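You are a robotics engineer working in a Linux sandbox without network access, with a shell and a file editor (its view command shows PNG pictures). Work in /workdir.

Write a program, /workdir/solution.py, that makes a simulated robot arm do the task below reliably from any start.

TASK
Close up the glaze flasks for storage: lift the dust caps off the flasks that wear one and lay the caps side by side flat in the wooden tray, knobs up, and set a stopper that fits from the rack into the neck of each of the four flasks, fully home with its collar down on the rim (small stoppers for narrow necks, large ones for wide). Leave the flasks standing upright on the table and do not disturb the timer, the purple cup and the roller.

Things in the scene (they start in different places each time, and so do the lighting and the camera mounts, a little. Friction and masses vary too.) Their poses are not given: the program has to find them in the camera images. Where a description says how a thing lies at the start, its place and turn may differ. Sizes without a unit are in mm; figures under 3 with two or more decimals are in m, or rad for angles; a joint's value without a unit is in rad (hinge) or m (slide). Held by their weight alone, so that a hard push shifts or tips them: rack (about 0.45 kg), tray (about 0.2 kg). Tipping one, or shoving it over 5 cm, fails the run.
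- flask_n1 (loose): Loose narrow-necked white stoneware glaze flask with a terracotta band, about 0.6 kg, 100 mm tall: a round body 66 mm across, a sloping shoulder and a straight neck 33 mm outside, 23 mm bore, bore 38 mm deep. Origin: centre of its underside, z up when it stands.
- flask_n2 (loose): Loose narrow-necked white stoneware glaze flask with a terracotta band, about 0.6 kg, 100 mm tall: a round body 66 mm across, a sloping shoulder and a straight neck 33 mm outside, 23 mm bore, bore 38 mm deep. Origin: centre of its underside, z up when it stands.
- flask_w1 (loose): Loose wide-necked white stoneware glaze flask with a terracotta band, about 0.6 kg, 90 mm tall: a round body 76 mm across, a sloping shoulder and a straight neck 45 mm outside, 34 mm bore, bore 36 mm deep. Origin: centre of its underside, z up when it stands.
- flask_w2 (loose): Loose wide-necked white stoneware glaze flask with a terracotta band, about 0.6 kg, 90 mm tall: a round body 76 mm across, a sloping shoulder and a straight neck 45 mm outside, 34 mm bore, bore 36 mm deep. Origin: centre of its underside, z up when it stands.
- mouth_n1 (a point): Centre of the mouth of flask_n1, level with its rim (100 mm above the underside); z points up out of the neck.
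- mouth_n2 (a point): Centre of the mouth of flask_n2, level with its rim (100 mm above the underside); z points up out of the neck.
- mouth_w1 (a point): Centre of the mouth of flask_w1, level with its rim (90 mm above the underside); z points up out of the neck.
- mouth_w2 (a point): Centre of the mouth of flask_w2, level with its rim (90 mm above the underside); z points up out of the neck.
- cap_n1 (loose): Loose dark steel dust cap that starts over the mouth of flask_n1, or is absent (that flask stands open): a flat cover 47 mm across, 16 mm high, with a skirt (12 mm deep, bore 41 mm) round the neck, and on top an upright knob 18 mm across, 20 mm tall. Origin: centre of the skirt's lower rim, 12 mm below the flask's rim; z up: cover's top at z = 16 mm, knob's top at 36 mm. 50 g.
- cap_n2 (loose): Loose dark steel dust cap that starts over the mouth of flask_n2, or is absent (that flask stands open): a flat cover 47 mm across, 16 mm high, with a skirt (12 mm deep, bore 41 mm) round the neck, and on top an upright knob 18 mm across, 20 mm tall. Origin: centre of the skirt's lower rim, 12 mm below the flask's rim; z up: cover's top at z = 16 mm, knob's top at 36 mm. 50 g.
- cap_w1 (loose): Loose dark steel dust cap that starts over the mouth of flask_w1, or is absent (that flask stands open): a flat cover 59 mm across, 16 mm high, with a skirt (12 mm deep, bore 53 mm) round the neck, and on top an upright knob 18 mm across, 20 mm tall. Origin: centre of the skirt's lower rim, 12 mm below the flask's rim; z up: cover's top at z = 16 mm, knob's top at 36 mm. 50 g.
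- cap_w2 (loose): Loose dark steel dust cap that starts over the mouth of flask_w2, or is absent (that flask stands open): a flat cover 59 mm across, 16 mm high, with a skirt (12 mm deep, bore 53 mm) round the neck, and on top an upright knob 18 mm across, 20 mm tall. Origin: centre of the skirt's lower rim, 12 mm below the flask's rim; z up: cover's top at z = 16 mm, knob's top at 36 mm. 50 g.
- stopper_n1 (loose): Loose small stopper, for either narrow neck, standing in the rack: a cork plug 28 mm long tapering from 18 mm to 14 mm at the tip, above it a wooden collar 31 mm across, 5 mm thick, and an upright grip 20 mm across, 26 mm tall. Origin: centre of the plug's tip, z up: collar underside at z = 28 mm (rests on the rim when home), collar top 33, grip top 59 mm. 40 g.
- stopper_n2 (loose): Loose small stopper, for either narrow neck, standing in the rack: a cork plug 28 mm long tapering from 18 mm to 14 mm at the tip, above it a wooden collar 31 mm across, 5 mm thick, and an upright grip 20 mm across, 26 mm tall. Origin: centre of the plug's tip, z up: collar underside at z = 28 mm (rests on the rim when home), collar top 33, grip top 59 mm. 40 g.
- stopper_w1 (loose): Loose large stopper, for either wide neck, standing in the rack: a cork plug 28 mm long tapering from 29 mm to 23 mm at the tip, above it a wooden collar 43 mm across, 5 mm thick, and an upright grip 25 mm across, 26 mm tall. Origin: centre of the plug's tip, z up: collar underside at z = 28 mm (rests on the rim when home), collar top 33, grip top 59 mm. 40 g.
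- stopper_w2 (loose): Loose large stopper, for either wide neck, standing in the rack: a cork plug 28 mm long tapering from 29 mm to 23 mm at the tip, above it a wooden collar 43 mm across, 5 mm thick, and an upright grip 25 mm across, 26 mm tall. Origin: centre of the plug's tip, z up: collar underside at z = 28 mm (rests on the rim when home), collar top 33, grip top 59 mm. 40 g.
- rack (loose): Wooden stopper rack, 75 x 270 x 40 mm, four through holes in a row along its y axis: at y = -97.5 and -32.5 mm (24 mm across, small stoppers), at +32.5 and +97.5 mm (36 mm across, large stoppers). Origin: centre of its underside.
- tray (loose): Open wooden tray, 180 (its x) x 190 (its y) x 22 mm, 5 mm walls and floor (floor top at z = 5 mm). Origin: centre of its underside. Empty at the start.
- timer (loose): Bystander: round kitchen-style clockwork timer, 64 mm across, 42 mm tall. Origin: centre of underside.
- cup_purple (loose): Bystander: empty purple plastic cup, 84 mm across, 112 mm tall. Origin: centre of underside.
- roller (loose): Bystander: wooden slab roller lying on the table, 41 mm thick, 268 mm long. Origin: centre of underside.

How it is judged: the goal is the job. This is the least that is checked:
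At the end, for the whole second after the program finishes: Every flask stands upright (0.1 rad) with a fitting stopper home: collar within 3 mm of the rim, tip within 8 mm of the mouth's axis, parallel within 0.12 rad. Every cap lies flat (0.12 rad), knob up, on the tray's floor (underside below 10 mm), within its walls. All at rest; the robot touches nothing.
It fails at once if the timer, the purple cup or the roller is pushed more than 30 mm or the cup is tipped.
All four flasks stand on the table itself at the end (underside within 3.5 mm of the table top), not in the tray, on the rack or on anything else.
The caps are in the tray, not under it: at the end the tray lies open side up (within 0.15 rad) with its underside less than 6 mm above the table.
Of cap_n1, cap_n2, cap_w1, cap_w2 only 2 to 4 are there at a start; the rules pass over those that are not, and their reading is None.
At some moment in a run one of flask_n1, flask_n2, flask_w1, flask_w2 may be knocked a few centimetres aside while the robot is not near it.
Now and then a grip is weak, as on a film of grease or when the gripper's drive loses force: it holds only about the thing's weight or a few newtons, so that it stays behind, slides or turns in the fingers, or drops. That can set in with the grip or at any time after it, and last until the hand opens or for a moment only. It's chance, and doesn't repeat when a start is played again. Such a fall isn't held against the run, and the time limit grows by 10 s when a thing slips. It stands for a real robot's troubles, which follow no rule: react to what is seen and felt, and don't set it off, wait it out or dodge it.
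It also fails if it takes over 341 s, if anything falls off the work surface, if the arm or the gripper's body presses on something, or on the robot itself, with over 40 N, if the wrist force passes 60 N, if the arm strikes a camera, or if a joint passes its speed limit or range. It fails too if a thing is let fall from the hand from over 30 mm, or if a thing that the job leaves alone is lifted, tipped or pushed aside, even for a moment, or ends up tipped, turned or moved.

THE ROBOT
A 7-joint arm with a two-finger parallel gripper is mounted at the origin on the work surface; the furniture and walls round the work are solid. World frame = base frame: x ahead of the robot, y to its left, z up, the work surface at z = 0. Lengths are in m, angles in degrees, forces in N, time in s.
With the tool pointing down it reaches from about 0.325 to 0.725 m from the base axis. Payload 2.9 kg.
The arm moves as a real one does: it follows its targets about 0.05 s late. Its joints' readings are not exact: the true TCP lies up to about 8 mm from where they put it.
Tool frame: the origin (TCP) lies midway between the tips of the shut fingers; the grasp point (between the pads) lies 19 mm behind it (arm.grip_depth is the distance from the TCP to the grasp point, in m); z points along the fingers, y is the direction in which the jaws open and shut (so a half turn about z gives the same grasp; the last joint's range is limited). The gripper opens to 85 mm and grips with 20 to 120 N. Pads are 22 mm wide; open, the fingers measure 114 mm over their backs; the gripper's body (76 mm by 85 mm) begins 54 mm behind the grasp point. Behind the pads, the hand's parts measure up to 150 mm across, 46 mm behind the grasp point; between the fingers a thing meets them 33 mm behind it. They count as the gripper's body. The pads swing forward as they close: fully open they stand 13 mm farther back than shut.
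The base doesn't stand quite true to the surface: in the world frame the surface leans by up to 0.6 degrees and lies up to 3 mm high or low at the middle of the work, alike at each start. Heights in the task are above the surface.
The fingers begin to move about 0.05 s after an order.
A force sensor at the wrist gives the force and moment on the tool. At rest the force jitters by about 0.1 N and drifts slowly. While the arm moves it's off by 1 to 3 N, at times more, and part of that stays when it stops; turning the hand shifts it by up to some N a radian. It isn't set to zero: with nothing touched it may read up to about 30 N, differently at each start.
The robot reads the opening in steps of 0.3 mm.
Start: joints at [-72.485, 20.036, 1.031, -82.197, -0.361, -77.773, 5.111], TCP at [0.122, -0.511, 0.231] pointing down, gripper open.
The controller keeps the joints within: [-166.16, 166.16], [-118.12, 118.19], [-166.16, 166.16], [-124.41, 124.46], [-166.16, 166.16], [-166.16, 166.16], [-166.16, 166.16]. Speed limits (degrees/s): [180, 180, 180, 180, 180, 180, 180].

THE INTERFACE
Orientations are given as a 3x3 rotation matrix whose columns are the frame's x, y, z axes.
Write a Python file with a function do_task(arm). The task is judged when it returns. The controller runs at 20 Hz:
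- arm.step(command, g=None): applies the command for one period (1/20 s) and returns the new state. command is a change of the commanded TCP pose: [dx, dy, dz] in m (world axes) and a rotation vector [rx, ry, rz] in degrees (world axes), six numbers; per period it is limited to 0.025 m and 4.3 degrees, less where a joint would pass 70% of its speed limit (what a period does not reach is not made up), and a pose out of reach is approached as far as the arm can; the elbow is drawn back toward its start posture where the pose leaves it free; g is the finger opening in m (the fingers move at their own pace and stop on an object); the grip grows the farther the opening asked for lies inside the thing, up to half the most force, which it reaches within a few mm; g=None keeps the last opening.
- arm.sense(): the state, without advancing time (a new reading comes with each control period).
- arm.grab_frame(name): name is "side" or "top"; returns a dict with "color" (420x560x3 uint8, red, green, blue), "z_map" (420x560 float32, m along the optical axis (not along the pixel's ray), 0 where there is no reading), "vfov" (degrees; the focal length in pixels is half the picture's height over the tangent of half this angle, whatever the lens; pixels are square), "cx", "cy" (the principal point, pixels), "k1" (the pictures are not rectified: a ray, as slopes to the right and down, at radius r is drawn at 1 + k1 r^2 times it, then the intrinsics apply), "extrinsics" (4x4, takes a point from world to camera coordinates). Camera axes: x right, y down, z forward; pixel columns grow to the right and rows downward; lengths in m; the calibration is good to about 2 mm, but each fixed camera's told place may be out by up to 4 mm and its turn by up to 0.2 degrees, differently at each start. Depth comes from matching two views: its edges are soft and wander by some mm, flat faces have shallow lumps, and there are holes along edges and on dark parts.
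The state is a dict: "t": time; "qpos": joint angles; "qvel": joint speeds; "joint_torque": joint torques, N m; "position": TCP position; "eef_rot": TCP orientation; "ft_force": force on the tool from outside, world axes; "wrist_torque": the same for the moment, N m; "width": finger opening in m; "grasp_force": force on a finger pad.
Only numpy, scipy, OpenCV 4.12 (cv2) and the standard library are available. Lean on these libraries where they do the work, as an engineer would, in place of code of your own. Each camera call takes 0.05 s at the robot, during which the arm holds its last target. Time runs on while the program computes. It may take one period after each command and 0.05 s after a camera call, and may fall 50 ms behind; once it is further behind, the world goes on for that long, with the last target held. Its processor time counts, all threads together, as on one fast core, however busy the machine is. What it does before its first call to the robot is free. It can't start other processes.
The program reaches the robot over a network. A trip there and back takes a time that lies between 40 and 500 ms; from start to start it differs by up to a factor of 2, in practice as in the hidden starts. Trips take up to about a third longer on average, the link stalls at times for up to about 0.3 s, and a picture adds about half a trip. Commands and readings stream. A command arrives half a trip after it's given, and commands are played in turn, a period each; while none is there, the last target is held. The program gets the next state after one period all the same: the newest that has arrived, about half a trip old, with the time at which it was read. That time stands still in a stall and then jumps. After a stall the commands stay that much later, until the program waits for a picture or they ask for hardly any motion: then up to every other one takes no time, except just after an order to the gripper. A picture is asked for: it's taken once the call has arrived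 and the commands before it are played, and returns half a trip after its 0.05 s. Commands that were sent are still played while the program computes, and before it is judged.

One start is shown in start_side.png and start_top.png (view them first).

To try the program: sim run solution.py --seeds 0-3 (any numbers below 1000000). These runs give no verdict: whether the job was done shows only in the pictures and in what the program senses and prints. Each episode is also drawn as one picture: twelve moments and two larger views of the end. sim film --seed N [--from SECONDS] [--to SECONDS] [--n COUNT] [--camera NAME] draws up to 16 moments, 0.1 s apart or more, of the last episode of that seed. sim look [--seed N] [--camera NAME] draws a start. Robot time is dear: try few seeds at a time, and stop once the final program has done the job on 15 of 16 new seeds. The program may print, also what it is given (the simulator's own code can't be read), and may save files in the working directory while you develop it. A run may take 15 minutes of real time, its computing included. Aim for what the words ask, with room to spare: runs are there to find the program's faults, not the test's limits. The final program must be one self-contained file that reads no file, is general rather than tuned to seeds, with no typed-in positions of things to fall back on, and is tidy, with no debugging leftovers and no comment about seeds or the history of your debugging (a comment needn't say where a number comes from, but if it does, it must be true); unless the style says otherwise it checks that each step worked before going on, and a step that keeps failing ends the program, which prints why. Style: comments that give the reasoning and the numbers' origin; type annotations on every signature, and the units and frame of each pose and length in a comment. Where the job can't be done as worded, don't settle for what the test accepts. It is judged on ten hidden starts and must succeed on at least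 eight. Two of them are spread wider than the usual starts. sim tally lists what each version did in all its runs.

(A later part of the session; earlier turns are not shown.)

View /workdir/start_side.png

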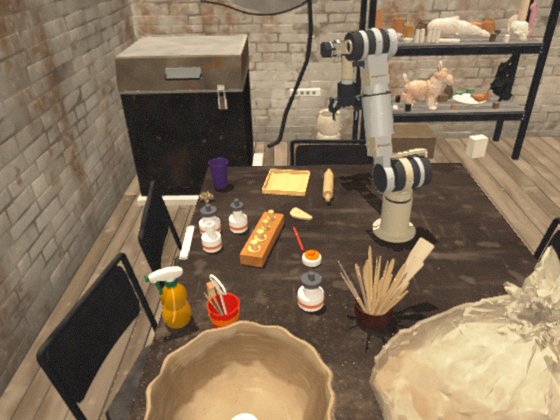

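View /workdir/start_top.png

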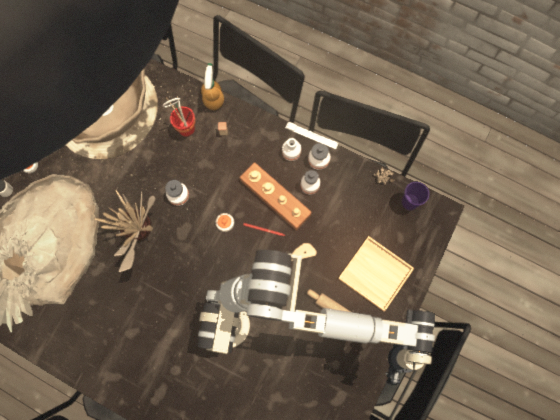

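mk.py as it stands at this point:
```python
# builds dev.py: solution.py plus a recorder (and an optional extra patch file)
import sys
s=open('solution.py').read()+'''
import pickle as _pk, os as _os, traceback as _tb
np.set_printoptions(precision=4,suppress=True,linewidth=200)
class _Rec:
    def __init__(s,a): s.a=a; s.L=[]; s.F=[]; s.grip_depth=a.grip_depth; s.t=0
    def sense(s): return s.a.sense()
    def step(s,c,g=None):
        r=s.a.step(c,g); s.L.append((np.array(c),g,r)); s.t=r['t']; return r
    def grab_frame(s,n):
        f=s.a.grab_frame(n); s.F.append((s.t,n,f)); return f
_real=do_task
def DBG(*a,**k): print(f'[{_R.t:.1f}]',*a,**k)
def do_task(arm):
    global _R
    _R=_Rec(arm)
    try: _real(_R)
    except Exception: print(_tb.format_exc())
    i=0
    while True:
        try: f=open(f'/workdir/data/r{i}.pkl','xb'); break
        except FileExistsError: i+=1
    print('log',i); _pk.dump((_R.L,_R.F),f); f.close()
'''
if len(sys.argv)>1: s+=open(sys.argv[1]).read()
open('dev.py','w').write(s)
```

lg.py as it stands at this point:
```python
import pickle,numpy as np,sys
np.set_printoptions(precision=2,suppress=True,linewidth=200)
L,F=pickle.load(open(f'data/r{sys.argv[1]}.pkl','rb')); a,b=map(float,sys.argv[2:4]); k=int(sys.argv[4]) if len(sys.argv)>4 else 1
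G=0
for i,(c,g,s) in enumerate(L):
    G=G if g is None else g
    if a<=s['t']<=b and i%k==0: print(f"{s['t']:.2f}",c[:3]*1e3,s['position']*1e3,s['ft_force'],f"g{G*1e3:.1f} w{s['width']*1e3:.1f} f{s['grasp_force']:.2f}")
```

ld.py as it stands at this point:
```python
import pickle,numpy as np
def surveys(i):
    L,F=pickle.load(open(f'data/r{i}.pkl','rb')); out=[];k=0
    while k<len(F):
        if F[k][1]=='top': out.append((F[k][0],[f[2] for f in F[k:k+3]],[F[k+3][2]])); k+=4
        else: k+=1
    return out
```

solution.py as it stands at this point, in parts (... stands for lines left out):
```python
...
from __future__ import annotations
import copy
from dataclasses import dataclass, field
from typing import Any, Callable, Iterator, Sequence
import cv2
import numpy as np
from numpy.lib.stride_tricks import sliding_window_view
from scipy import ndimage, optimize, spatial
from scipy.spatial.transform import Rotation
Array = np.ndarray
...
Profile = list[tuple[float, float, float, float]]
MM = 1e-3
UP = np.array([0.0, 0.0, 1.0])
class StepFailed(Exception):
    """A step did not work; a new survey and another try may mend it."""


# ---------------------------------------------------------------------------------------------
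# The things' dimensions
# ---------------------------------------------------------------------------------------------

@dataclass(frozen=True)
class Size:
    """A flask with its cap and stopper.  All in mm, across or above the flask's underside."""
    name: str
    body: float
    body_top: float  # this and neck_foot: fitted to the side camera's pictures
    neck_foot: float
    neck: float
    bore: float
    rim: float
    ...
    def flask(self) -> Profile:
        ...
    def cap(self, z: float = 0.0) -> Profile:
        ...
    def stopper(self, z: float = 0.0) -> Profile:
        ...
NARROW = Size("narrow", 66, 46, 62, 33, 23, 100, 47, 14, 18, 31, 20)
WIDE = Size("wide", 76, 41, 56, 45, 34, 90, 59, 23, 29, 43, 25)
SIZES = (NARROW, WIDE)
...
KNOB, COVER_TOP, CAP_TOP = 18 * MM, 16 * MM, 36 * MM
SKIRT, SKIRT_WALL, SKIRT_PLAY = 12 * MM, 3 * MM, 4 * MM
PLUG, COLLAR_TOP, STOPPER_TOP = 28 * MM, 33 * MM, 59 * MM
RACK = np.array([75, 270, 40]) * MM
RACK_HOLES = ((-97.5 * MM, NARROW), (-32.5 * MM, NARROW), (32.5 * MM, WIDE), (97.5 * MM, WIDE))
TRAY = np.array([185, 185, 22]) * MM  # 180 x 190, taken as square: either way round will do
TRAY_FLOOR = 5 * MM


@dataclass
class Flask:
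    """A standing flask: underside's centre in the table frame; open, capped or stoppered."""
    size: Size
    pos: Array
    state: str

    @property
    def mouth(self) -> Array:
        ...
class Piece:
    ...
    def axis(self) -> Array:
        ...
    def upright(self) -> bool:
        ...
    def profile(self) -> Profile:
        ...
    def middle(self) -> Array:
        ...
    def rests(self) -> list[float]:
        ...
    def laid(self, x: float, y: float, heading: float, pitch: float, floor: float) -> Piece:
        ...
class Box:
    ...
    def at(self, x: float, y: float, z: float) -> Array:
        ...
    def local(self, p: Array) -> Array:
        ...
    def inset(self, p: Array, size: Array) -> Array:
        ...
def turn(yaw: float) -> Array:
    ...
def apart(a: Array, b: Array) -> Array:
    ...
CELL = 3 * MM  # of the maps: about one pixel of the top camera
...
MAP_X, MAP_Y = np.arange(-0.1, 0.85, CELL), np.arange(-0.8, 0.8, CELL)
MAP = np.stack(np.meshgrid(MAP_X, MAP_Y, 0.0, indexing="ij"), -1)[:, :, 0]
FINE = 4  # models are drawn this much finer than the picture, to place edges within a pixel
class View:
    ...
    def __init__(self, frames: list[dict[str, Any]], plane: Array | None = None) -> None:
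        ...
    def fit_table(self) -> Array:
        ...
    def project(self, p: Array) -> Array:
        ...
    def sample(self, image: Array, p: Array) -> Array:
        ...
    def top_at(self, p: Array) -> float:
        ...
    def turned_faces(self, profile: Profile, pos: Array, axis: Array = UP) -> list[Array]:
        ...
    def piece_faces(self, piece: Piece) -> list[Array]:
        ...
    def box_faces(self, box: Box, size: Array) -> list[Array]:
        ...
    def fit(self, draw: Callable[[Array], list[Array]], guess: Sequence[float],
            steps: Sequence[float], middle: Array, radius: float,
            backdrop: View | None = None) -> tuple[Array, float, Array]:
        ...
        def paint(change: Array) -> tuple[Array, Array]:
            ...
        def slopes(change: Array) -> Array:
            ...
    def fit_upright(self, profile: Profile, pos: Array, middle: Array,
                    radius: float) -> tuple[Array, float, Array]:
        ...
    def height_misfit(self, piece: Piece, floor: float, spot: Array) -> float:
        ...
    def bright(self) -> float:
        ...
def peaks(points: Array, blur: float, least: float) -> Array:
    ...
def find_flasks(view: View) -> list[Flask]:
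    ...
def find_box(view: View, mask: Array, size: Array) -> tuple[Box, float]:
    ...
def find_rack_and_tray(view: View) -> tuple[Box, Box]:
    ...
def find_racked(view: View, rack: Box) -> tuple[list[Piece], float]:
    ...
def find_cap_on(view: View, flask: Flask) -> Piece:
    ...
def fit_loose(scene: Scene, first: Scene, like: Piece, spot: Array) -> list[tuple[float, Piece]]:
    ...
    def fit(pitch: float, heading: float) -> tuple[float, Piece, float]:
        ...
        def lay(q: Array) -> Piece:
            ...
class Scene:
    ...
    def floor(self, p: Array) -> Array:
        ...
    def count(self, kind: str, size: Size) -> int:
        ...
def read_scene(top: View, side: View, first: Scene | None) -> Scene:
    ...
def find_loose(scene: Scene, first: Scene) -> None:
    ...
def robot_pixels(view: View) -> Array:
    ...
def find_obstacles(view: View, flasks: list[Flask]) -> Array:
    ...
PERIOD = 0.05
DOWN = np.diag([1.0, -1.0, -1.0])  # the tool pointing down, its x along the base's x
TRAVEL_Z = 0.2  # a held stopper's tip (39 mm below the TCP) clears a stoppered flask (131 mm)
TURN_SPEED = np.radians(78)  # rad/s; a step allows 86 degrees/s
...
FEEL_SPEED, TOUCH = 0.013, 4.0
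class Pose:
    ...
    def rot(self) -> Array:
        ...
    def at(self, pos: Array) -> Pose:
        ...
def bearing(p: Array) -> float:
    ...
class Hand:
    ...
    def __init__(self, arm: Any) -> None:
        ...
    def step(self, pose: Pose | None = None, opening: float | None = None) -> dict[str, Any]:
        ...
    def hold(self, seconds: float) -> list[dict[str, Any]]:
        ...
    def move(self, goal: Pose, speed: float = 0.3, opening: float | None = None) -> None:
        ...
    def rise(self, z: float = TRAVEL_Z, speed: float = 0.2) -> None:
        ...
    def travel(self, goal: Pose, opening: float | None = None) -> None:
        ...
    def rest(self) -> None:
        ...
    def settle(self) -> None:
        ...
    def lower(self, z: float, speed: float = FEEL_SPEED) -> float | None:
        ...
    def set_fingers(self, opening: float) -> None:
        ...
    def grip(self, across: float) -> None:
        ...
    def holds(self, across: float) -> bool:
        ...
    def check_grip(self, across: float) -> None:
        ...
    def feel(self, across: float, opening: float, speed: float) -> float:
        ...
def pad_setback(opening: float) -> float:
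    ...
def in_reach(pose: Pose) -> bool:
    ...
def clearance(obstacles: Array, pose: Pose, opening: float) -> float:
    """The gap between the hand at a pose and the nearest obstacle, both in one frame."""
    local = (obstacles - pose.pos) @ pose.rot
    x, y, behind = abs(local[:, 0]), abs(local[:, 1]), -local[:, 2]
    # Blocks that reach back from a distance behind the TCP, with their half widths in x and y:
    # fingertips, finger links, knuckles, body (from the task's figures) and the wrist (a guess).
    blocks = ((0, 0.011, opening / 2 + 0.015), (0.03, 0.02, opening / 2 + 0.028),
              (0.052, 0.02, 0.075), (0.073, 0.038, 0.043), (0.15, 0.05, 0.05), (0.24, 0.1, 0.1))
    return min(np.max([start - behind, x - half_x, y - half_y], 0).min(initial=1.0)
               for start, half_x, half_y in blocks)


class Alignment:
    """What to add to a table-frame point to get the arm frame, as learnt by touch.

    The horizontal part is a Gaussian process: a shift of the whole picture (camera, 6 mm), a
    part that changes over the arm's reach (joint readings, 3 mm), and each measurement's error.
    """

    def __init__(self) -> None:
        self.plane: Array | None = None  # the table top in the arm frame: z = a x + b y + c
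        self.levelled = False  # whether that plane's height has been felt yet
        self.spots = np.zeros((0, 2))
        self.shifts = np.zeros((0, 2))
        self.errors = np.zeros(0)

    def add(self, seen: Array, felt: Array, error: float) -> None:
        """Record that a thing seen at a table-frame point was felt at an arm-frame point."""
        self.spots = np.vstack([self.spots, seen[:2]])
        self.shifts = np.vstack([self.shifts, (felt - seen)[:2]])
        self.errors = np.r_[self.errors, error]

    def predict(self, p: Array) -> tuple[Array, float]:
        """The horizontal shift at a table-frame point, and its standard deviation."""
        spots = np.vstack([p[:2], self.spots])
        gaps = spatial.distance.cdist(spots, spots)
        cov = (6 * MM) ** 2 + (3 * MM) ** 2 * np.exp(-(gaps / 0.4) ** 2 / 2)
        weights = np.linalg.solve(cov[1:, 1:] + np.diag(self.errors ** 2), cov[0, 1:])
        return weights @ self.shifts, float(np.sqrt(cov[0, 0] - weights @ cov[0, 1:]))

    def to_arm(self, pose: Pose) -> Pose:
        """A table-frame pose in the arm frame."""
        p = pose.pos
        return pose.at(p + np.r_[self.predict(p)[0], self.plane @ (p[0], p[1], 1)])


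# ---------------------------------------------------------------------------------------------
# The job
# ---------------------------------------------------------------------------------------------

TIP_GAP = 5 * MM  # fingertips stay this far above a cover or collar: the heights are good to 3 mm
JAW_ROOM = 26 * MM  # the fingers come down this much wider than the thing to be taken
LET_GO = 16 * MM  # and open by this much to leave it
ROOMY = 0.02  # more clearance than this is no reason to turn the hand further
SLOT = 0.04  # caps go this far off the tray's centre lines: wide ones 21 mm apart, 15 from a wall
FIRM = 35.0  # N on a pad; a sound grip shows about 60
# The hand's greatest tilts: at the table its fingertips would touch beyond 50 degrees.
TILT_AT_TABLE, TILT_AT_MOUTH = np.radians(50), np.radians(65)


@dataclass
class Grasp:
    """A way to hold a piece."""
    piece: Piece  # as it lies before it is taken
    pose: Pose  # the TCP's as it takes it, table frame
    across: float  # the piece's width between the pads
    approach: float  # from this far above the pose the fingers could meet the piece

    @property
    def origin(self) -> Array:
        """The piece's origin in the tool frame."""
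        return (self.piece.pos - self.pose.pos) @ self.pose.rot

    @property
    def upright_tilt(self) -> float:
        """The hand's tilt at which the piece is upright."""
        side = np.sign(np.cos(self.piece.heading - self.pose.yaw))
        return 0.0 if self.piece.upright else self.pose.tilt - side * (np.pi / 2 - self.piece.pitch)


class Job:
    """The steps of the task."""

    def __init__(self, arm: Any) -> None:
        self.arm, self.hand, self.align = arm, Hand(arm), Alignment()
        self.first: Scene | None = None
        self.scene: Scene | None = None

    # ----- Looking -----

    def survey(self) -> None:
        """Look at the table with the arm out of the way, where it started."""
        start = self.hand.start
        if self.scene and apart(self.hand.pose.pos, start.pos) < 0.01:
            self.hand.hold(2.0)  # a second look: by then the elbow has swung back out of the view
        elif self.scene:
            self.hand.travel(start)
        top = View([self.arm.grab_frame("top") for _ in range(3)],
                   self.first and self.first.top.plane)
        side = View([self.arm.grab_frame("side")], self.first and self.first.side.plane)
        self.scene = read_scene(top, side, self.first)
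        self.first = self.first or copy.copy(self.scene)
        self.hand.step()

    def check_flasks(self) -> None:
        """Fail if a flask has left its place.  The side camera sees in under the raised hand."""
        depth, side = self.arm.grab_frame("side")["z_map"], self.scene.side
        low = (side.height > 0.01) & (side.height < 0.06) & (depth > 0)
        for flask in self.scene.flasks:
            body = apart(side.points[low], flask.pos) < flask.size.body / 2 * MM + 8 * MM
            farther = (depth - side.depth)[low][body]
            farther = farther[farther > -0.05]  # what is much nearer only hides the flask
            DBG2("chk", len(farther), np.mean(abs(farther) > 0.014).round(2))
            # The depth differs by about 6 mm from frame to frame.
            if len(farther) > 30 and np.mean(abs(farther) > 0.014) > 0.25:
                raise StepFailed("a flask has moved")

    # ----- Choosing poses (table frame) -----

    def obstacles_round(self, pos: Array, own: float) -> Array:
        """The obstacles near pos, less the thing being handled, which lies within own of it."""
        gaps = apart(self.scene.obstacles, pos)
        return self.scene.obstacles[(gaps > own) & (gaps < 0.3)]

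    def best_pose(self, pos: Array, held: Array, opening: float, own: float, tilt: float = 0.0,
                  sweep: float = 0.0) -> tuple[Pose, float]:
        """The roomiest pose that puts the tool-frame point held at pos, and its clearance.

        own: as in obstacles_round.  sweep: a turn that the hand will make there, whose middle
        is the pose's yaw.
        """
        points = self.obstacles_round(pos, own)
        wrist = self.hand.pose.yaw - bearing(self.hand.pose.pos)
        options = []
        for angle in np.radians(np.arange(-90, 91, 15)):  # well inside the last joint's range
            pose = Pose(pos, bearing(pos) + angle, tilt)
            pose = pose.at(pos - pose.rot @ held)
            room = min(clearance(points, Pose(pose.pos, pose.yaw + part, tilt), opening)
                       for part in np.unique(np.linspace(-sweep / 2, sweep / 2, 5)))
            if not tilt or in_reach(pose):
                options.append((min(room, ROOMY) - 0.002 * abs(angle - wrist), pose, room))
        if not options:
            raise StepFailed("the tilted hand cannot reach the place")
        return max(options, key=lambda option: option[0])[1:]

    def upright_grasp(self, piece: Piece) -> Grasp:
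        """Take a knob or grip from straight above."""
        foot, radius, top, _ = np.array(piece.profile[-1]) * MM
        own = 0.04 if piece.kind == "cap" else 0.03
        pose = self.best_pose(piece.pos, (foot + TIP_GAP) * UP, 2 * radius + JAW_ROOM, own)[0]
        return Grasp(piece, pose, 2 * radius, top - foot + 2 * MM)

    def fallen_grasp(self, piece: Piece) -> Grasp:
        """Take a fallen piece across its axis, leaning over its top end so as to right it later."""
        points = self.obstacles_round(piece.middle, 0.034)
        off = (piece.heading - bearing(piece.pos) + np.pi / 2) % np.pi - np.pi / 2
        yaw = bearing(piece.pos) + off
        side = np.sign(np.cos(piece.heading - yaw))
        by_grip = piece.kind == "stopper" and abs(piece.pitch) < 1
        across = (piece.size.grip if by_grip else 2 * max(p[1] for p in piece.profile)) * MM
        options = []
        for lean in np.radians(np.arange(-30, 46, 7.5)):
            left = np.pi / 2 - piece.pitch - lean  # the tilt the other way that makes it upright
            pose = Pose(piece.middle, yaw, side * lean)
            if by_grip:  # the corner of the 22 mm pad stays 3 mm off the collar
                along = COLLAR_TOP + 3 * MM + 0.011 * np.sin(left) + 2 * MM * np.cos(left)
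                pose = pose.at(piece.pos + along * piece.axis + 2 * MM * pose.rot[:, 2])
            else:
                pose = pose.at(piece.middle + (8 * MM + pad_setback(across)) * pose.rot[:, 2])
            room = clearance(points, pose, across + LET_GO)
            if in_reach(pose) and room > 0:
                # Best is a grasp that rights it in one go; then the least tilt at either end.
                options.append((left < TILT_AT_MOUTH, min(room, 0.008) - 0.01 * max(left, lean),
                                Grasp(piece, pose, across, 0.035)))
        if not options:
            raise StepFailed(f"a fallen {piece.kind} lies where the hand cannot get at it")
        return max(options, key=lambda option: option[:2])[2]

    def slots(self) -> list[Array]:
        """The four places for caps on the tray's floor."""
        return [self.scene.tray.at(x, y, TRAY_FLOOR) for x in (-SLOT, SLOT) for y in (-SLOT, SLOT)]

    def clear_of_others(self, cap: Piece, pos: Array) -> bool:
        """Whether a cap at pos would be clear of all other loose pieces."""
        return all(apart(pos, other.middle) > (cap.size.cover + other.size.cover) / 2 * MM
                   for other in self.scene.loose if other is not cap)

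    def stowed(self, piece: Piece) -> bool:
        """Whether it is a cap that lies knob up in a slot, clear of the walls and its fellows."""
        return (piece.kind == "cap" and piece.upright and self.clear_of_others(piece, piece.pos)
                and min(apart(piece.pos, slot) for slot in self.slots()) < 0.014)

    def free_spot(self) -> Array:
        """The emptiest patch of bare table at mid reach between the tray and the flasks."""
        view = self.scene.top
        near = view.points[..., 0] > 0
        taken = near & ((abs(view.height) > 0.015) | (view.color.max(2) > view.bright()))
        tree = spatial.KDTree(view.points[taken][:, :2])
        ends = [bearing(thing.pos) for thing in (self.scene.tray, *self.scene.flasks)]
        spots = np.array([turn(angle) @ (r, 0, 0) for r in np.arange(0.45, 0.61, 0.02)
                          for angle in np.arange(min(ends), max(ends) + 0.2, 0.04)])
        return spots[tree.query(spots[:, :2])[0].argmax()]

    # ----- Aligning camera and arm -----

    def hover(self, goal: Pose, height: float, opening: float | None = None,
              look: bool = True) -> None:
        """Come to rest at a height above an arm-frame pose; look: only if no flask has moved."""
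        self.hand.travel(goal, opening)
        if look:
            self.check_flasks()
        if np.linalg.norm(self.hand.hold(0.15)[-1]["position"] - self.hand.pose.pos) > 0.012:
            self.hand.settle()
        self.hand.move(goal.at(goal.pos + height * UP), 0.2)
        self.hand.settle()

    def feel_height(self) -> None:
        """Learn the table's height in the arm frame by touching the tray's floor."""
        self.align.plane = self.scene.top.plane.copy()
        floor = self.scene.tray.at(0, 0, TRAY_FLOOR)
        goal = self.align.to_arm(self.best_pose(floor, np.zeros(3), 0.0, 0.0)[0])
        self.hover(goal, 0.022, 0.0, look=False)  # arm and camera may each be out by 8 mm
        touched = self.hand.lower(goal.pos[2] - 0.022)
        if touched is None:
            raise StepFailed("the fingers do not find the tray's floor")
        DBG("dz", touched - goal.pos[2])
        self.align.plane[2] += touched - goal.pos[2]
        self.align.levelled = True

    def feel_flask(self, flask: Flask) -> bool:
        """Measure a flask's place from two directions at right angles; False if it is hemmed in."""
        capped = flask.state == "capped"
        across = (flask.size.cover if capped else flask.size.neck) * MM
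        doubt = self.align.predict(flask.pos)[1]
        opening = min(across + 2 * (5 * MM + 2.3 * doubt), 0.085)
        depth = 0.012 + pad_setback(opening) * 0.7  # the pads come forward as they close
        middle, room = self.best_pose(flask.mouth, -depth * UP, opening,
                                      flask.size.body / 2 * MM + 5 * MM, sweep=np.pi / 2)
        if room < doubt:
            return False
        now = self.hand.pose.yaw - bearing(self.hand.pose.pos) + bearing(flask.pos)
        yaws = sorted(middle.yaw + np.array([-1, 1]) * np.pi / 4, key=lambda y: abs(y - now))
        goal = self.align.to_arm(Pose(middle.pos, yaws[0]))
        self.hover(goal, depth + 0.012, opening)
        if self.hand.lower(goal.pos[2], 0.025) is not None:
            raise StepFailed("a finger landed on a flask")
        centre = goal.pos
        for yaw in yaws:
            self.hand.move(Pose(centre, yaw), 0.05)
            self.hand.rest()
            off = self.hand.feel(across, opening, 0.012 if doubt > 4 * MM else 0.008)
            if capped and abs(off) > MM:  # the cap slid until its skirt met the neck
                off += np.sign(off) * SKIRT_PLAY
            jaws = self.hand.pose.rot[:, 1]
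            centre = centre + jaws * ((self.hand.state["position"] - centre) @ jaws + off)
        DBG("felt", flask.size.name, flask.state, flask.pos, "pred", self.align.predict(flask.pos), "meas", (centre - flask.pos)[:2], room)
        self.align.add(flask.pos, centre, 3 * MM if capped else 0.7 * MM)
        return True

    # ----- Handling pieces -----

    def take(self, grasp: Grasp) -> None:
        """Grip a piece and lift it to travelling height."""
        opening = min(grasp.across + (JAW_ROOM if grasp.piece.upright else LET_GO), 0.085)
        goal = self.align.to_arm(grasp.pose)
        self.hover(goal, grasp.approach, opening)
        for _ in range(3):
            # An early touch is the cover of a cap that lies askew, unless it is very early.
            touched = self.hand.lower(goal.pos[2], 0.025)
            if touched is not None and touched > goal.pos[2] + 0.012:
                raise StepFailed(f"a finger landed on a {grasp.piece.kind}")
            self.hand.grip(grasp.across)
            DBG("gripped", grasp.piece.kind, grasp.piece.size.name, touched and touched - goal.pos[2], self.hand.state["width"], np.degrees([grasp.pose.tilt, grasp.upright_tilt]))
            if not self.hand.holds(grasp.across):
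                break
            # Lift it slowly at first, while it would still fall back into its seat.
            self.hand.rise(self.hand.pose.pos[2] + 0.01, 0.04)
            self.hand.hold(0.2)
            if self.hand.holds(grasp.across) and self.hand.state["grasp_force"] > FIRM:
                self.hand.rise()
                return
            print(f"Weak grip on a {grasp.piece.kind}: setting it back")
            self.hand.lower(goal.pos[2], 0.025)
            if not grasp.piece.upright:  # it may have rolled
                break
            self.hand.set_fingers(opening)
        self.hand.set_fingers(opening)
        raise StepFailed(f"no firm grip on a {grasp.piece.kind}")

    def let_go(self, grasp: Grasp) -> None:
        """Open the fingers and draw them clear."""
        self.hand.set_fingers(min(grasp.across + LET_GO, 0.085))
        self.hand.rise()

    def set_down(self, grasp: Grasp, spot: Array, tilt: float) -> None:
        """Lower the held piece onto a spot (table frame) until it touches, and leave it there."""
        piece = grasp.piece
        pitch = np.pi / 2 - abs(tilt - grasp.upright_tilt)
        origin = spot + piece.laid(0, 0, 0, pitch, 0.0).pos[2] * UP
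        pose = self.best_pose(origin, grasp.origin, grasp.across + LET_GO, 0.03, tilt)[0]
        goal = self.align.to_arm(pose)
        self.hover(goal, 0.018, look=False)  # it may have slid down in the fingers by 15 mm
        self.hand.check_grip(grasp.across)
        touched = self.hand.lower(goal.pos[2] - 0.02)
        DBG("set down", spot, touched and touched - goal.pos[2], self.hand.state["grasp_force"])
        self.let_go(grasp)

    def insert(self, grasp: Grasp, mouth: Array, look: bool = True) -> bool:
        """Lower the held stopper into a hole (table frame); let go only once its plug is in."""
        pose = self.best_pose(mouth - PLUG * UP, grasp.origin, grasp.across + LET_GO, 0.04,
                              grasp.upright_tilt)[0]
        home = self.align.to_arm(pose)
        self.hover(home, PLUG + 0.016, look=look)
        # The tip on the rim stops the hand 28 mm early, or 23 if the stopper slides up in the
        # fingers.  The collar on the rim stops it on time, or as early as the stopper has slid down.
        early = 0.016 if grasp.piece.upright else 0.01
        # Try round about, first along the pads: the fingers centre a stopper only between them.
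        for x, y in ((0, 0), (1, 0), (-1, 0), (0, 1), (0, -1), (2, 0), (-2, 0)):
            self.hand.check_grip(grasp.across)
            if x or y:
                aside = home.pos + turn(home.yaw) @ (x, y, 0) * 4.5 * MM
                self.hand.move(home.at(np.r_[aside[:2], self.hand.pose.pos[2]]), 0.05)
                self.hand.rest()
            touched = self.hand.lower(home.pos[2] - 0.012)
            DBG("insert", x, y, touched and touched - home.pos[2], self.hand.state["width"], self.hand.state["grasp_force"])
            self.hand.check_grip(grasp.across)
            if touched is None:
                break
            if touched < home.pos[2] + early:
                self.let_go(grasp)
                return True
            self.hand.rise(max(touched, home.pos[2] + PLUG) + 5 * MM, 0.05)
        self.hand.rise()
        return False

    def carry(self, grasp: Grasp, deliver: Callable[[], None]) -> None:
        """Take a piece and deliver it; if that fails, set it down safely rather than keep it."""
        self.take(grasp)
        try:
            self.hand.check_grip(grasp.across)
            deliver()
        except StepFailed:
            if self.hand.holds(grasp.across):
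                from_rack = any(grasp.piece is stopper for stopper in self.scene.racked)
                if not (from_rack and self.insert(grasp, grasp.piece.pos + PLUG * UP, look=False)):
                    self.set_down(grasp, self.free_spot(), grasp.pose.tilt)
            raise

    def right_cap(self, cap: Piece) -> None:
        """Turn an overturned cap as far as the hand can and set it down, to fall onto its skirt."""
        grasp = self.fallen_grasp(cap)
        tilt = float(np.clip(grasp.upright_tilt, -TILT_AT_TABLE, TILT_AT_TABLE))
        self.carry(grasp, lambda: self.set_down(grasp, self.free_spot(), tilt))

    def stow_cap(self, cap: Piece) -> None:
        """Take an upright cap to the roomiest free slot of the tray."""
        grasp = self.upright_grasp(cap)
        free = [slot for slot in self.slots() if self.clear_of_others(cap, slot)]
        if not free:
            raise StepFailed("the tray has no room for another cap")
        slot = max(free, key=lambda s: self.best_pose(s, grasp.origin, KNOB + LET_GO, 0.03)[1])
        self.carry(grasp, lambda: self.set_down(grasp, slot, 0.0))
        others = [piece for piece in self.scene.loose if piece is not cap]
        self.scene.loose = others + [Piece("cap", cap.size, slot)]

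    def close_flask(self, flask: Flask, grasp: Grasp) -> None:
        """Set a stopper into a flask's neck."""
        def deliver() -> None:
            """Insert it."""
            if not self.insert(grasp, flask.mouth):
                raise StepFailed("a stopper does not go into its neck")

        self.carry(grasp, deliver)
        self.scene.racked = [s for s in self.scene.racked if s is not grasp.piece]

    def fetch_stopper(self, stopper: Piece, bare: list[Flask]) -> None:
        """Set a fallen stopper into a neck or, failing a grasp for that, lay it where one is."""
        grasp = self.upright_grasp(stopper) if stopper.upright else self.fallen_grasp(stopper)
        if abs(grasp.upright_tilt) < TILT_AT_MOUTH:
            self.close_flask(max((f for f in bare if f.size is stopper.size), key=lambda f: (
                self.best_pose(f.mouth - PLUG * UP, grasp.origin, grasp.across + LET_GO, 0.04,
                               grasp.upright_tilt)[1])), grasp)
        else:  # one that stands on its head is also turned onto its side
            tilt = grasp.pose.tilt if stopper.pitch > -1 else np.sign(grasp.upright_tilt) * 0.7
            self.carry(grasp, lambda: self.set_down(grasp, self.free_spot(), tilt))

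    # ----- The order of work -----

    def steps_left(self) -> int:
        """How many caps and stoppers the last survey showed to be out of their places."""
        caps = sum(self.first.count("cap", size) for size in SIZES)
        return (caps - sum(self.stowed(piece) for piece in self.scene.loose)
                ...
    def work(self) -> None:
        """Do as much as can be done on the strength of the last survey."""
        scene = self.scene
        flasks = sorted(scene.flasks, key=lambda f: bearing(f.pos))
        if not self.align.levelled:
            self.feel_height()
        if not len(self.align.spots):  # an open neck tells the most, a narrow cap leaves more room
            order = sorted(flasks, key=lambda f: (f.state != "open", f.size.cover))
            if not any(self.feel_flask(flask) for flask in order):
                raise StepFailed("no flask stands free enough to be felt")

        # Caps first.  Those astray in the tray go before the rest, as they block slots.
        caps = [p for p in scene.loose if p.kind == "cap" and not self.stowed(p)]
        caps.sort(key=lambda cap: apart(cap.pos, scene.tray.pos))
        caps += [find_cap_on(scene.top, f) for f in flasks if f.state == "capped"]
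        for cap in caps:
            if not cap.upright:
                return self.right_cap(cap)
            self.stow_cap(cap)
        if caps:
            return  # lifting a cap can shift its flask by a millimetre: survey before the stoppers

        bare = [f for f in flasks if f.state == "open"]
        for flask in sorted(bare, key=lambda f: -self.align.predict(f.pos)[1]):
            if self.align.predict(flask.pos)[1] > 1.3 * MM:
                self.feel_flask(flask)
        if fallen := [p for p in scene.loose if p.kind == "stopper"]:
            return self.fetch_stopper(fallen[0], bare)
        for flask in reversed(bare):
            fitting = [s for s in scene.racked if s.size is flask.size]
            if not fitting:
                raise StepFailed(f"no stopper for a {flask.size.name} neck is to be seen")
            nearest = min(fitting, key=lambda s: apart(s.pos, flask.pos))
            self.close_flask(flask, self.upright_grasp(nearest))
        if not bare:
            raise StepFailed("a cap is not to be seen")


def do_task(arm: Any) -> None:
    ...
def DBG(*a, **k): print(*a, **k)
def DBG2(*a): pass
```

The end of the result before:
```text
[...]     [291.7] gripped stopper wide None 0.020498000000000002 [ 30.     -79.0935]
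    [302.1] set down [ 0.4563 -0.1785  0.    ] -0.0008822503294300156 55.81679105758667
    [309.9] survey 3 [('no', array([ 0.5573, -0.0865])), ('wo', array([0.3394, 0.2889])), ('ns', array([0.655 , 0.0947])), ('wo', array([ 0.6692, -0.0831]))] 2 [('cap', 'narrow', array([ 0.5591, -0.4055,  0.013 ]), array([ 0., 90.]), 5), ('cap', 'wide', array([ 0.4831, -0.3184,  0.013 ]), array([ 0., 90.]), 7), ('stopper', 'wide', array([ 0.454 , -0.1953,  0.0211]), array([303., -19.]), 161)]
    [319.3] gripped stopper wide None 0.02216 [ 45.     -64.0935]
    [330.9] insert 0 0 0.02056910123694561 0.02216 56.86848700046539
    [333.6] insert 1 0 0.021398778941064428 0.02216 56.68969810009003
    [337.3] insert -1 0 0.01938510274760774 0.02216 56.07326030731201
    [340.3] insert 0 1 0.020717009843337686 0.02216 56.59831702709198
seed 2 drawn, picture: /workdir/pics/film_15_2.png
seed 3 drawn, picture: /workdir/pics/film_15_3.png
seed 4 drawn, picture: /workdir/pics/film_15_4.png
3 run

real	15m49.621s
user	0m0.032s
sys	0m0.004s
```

```bash
cd /workdir; python3 - <<'E'
s=open('solution.py').read()
def rep(a,b):
    global s
    assert a in s,a
    s=s.replace(a,b)
def cut(a,b,new):
    global s
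    i=s.index(a); j=s.index(b,i); s=s[:i]+new+s[j:]
cut('class Alignment','    def to_arm','''class Alignment:
    """What to add to a table-frame point to get the arm frame, as learnt by touch.

    The horizontal part is a Gaussian process with three terms: the camera's error shifts the
    whole picture (6 mm), the joint readings' error turns with the arm's bearing (5 mm), and a
    small rest (1 mm) changes over some 0.3 m.  The first two sizes follow the task's figures.
    """

    def __init__(self) -> None:
        self.plane: Array | None = None  # the table top in the arm frame: z = a x + b y + c
        self.levelled = False  # whether that plane's height has been felt yet
        # Places and shifts are x + iy, so that a turn is a product.
        self.spots: list[complex] = []
        self.shifts: list[complex] = []
        self.errors: list[float] = []

    def add(self, seen: Array, felt: Array, error: float) -> None:
        """Record that a thing seen at a table-frame point was felt at an arm-frame point."""
        self.spots.append(complex(*seen[:2]))
        self.shifts.append(complex(*(felt - seen)[:2]))
        self.errors.append(error)

    def predict(self, p: Array) -> tuple[Array, float]:
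        """The horizontal shift at a table-frame point, and its standard deviation on each axis."""
        spots = np.array([complex(*p[:2]), *self.spots])
        ways = spots / abs(spots)
        cov = ((6 * MM) ** 2 + (5 * MM) ** 2 * np.outer(ways, ways.conj())
               + MM ** 2 * np.exp(-(abs(spots[:, None] - spots) / 0.3) ** 2 / 2))
        weights = cov[0, 1:] @ np.linalg.inv(cov[1:, 1:] + np.diag(np.square(self.errors)))
        shift, variance = weights @ self.shifts, cov[0, 0] - weights @ cov[1:, 0]
        return np.array([shift.real, shift.imag]), float(np.sqrt(variance.real))

''')
rep("if not len(self.align.spots):","if not self.align.spots:")
rep("2 * (5 * MM + 2.3 * doubt)","2 * (5 * MM + 2 * doubt)")
rep("if self.align.predict(flask.pos)[1] > 1.3 * MM:","if self.align.predict(flask.pos)[1] > 1.4 * MM:  # a third of a small plug's play")
cut('    def check_flasks','    # ----- Choosing','''    def check_flasks(self) -> None:
        """Fail if a flask has left its place.  The side camera sees in under the raised hand."""
        depth, side = self.arm.grab_frame("side")["z_map"], self.scene.side
        farther = depth - side.depth
        hidden = ndimage.binary_dilation((farther < -0.08) & (depth > 0), iterations=3)
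        low = (side.height > 0.01) & (side.height < 0.06) & (depth > 0) & ~hidden
        for flask in self.scene.flasks:
            body = apart(side.points[low], flask.pos) < flask.size.body / 2 * MM + 8 * MM
            changed = abs(farther[low][body]) > 0.014  # frames differ by about 6 mm anyway
            DBG2("chk", len(changed), changed.sum())
            if changed.sum() > max(0.3 * len(changed), 25):
                raise StepFailed("a flask has moved")

''')
cut("# The hand's greatest tilts","\n\n@dataclass\nclass Grasp",'''# The hand's greatest tilt as it sets a piece down.  A cap is held low, where the fingertips would
# meet the table; a stopper is held high enough that only the wrist sets a limit.
MOST_TILT = {"cap": np.radians(50), "stopper": np.radians(72)}
''')
cut('    def best_pose','    def upright_grasp','''    def best_pose(self, pos: Array, held: Array, opening: float, own: float, tilt: float = 0.0,
                  sweep: float = 0.0) -> tuple[Pose, float]:
        """The roomiest pose that puts the tool-frame point held at pos, and its clearance.

        own: as in obstacles_round.  sweep: a turn that the hand will make there, whose middle
        is the pose's yaw.  A tilted pose out of reach has a clearance of -1.
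        """
        points = self.obstacles_round(pos, own)
        wrist = self.hand.pose.yaw - bearing(self.hand.pose.pos)
        options = []
        for angle in np.radians(np.arange(-90, 91, 15)):  # well inside the last joint's range
            pose = Pose(pos, bearing(pos) + angle, tilt)
            pose = pose.at(pos - pose.rot @ held)
            room = -1.0 if tilt and not in_reach(pose) else min(
                clearance(points, Pose(pose.pos, pose.yaw + part, tilt), opening)
                for part in np.unique(np.linspace(-sweep / 2, sweep / 2, 5)))
            options.append((min(room, ROOMY) - 0.002 * abs(angle - wrist), pose, room))
        return max(options, key=lambda option: option[0])[1:]

''')
cut('''        options = []
        for lean in''','    def slots','''        floor = float(self.scene.floor(piece.middle))
        options = []
        for lean in np.radians(np.arange(-30, 46, 7.5)):
            left = np.pi / 2 - piece.pitch - lean  # the tilt the other way that makes it upright
            pose = Pose(piece.middle, yaw, side * lean)
            # The pads (22 mm wide) reach 8 mm past its axis, with a corner 3 mm off the collar.
            bite, centre = 8 * MM + pad_setback(across), piece.middle
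            if by_grip:
                along = COLLAR_TOP + 3 * MM + 0.011 * np.sin(left) + bite * max(np.cos(left), 0)
                centre = piece.pos + along * piece.axis
            to_floor = (centre[2] - floor - 0.011 * abs(np.sin(lean)) - MM) / np.cos(lean)
            pose = pose.at(centre + min(bite, to_floor + pad_setback(across)) * pose.rot[:, 2])
            room = clearance(points, pose, across + LET_GO)
            if in_reach(pose) and room > 0:
                # Best is a grasp that rights it in one go; then the least tilt at either end.
                options.append((left <= MOST_TILT[piece.kind],
                                min(room, 0.006) - 0.01 * max(left, lean),
                                Grasp(piece, pose, across, 0.035)))
        if not options:
            raise StepFailed(f"a fallen {piece.kind} lies where the hand cannot get at it")
        return max(options, key=lambda option: option[:2])[2]

''')
cut('    def free_spot','    # ----- Aligning','''    def rest_pose(self, grasp: Grasp, spot: Array, tilt: float) -> tuple[Pose, float]:
        """The pose, at a given tilt, that rests the held piece on a spot; and its clearance."""
        piece = grasp.piece
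        laid = piece.laid(spot[0], spot[1], 0.0, np.pi / 2 - abs(tilt - grasp.upright_tilt), spot[2])
        return self.best_pose(laid.middle, grasp.held, grasp.across + LET_GO, 0.0 if tilt else 0.03,
                              tilt)

    def free_spot(self, grasp: Grasp, tilt: float) -> Pose:
        """A pose, at a given tilt, that rests the held piece on an empty patch of the table."""
        view = self.scene.top
        taken = (abs(view.height) > 0.015) | (view.color.max(2) > view.bright())
        ends = [bearing(thing.pos) for thing in (self.scene.tray, *self.scene.flasks)]
        spots = np.array([turn(angle) @ (r, 0, 0) for r in np.arange(0.44, 0.63, 0.03)
                          for angle in np.arange(min(ends), max(ends) + 0.3, 0.06)])
        empty = spatial.KDTree(view.points[taken][:, :2]).query(spots[:, :2])[0]
        options = []
        for index in np.argsort(-empty)[:12]:
            pose, room = self.rest_pose(grasp, spots[index], tilt)
            options.append((min(room, ROOMY) + 0.3 * empty[index], pose, room))
        _, pose, room = max(options, key=lambda option: option[0])
        if room < 0:
            raise StepFailed(f"no room on the table to set a {grasp.piece.kind} down")
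        return pose

''')
rep('''    def origin(self) -> Array:
        """The piece's origin in the tool frame."""
        return (self.piece.pos - self.pose.pos) @ self.pose.rot''','''    def held(self) -> Array:
        """The piece's middle in the tool frame."""
        return (self.piece.middle - self.pose.pos) @ self.pose.rot''')
cut('    def set_down','        # Try round about','''    def set_down(self, grasp: Grasp, pose: Pose) -> None:
        """Lower the held piece to about a pose (table frame) until it touches, and leave it."""
        goal = self.align.to_arm(pose)
        self.hover(goal, 0.018, look=False)  # it may have slid down in the fingers by 15 mm
        self.hand.check_grip(grasp.across)
        touched = self.hand.lower(goal.pos[2] - 0.02)
        DBG("set down", pose.pos, np.degrees([pose.yaw, pose.tilt]), touched and touched - goal.pos[2], self.hand.state["width"], self.hand.state["grasp_force"])
        self.let_go(grasp)

    def insert(self, grasp: Grasp, mouth: Array, look: bool = True) -> bool:
        """Lower the held stopper into a hole (table frame); let go only once its plug is in."""
        collar = mouth + (COLLAR_TOP - PLUG) / 2 * UP
        home = self.align.to_arm(self.best_pose(collar, grasp.held, grasp.across + LET_GO, 0.04)[0])
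        self.hover(home, PLUG + 0.016, look=look)
''')
rep('''            if touched < home.pos[2] + early:''','''            # A tip on the rim stops the hand 28 mm early, or 23 if the stopper slides up in the
            # fingers; a collar on the rim stops it only as early as the stopper has slid down.
            if touched < home.pos[2] + 0.016:''')
rep("self.set_down(grasp, self.free_spot(), grasp.pose.tilt)","self.set_down(grasp, self.free_spot(grasp, grasp.pose.tilt))")
cut('    def right_cap','    def stow_cap','''    def right(self, piece: Piece) -> None:
        """Turn a fallen piece upright and stand it on the table, to be taken from above later.

        A cap falls onto its skirt from any pitch over 30 degrees, and one that is upside down
        takes two goes.  A stopper stands on its tip only if it is upright; where the hand cannot
        lean far enough over it for that, it is first moved to where it can.
        """
        grasp = self.fallen_grasp(piece)
        most = MOST_TILT[piece.kind]
        if piece.kind == "stopper" and piece.pitch > -1 and abs(grasp.upright_tilt) > most:
            roomy = self.free_spot(grasp, -np.sign(grasp.upright_tilt) * np.pi / 4)
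            lying = Pose(roomy.pos, roomy.yaw, grasp.pose.tilt)
            middle = np.r_[(roomy.pos + roomy.rot @ grasp.held)[:2],
                           piece.middle[2] - self.scene.floor(piece.middle)]
            pose = lying.at(middle - lying.rot @ grasp.held)
        else:
            pose = self.free_spot(grasp, float(np.clip(grasp.upright_tilt, -most, most)))
        self.carry(grasp, lambda: self.set_down(grasp, pose))

''')
rep('''        slot = max(free, key=lambda s: self.best_pose(s, grasp.origin, KNOB + LET_GO, 0.03)[1])
        self.carry(grasp, lambda: self.set_down(grasp, slot, 0.0))''','''        slot = max(free, key=lambda spot: self.rest_pose(grasp, spot, 0.0)[1])
        self.carry(grasp, lambda: self.set_down(grasp, self.rest_pose(grasp, slot, 0.0)[0]))''')
cut('    def close_flask','    # ----- The order','''    def close_flask(self, flask: Flask, stopper: Piece) -> None:
        """Set an upright stopper into a flask's neck."""
        def deliver() -> None:
            """Insert it."""
            if not self.insert(grasp, flask.mouth):
                raise StepFailed("a stopper does not go into its neck")

        grasp = self.upright_grasp(stopper)
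        self.carry(grasp, deliver)

''')
rep("return self.right_cap(cap)","return self.right(cap)")
cut('        if fallen := [p','        if not bare:','''        strays = [p for p in scene.loose if p.kind == "stopper"]
        for stray in strays:
            if not stray.upright:
                return self.right(stray)
        stoppers = scene.racked + strays
        for flask in reversed(bare):
            fitting = [s for s in stoppers if s.size is flask.size]
            if not fitting:
                raise StepFailed(f"no stopper for a {flask.size.name} neck is to be seen")
            nearest = min(fitting, key=lambda s: apart(s.pos, flask.pos))
            self.close_flask(flask, nearest)
            stoppers = [s for s in stoppers if s is not nearest]
''')
rep('''            if not self.hand.holds(grasp.across):
                break
            # Lift''','''            if not grasp.piece.upright and self.hand.holds(grasp.piece.size.collar * MM):
                grasp.across = grasp.piece.size.collar * MM  # the collar will do for righting it
            if not self.hand.holds(grasp.across):
                break
            # Lift''')
open('solution.py','w').write(s)
m=open('mk.py').read()
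m=m.replace("""        f=s.a.grab_frame(n); s.F.append((s.t,n,f)); return f""","""        f=s.a.grab_frame(n); s.F.append((s.t,n,f))
        if n=='side' and len(s.F)>3 and s.F[-2][1]=='top': s.save()
        return f
    def save(s):
        if not hasattr(s,'i'):
            s.i=10; s.k=0; s.l=0
            while True:
                try: _os.mkdir(f'/workdir/data/r{s.i}'); break
                except FileExistsError: s.i+=1
            print('log',s.i)
        with open(f'/workdir/data/r{s.i}/{s.k:03d}.pkl','wb') as o: _pk.dump((s.L[s.l:],s.F[s.k:]),o)
        s.k=len(s.F); s.l=len(s.L)""")
m=m[:m.index("    i=0\n    while True:\n        try: f=open")]+"'''\n"+m[m.index("if len(sys.argv)"):]
open('mk.py','w').write(m)
l=open('ld.py').read()
l=l.replace("def surveys(i):\n    L,F=pickle.load(open(f'data/r{i}.pkl','rb'));","""import glob
def load(i):
    L,F=[],[]
    for p in sorted(glob.glob(f'data/r{i}.pkl')+glob.glob(f'data/r{i}/*.pkl')):
        l,f=pickle.load(open(p,'rb')); L+=l; F+=f
    return L,F
def surveys(i):
    L,F=load(i);""")
open('ld.py','w').write(l)
g=open('lg.py').read().replace("L,F=pickle.load(open(f'data/r{sys.argv[1]}.pkl','rb'))","from ld import load; L,F=load(sys.argv[1])"); open('lg.py','w').write(g)
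E
rm data/r5.pkl
cat > t6.py <<'E'
from ld import *; import solution
from solution import *; np.set_printoptions(precision=1,suppress=True,linewidth=200)
A=Alignment(); print(A.predict(np.array([.6,0,0])))
for D in ([(.5696,-.034,6.7,-7.2),(.3817,.221,5.3,-4.8),(.6338,.027,6.9,-6.4),(.6624,.118,6.3,-5.2)],[(.65,.151,.7,-.4),(.627,-.077,.8,-4.6),(.436,.265,1.5,0)],[(.655,.097,7,.1),(.34,.289,7.1,2.5),(.558,-.088,9.7,-1.5)],[(.486,.342,5.8,5.7),(.624,-.185,4.6,2.2)]):
    A=Alignment()
    for x,y,a,b in D:
        p=np.array([x,y,0]); m,sd=A.predict(p); print(m*1e3,round(sd*1e3,1),a,b); A.add(p,p+[a*1e-3,b*1e-3,0],.7e-3)
    print()
import sys
for r in map(int,sys.argv[1:]):
    L,F=load(r); k=0
    class Arm:
        def grab_frame(s,n): return cur
    j=Job.__new__(Job); j.arm=Arm()
    while k<len(F):
        if F[k][1]=='top':
            v=View([f[2] for f in F[k:k+3]]); j.scene=Scene(v,View([F[k+3][2]]),find_flasks(v),0,0,0,0); k+=4; print('survey')
        else:
            cur=F[k][2]; o=[]; solution.DBG2=lambda *a:o.append(f'{a[2]}/{a[1]}')
            try: j.check_flasks()
            except StepFailed: o.append('MOVED')
            print(F[k][0],o); k+=1
E
python3 t6.py 0 1
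```

```text
(array([0., 0.]), 0.007874007874011811)
[0. 0.] 7.9 6.7 -7.2
[ 7.7 -5.1] 2.5 5.3 -4.8
[ 6.4 -6.7] 0.7 6.9 -6.4
[ 6.5 -6. ] 0.6 6.3 -5.2

[0. 0.] 7.9 0.7 -0.4
[ 0.6 -0.5] 1.7 0.8 -4.6
[0.2 1.1] 1.4 1.5 0

[0. 0.] 7.9 7 0.1
[6.4 1.6] 2.4 7.1 2.5
[ 6.5 -0.9] 1.3 9.7 -1.5

[0. 0.] 7.9 5.8 5.7
[6.6 2.9] 3.6 4.6 2.2

survey
3.7667 ['5/244', '7/279', '3/438', '5/317']
13.65 ['9/243', '5/282', '8/440', '2/322']
37.625 ['13/244', '21/282', '6/436', '3/320']
54.125 ['8/239', '223/251', 'MOVED']
survey
63.25 ['5/438', '10/250', '20/316', '4/247']
80.475 ['10/439', '27/251', '17/316', '12/248']
survey
survey
survey
3.8083 ['12/241', '6/366', '13/295', '21/176']
14.05 ['6/240', '5/359', '23/299', '14/184']
33.7 ['19/243', '4/370', '11/298', '18/179']
53.4667 ['13/242', '7/370', '12/302', '96/99', 'MOVED']
survey
64.2583 ['13/361', '13/244', '17/255', '5/296']
survey
87.2 ['11/252', '9/367', '8/254', '8/297']
103.3 ['8/250', '6/368', '10/250', '10/299']
121.1583 ['20/256', '13/371', '11/255', '11/293']
140.375 ['14/246', '7/369', '14/259', '11/290']
147.9167 ['20/254', '37/373', '12/252', '6/296']
157.55 ['11/251', '14/364', '6/251', '8/297']
165.925 ['8/250', '11/358', '10/253', '20/294']
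177.7583 ['22/254', '7/373', '14/251', '9/292']
184.85 ['14/248', '10/370', '10/253', '21/292']
195.925 ['13/251', '13/363', '23/250', '15/298']
204.475 ['27/253', '13/373', '9/250', '15/286']
survey
```

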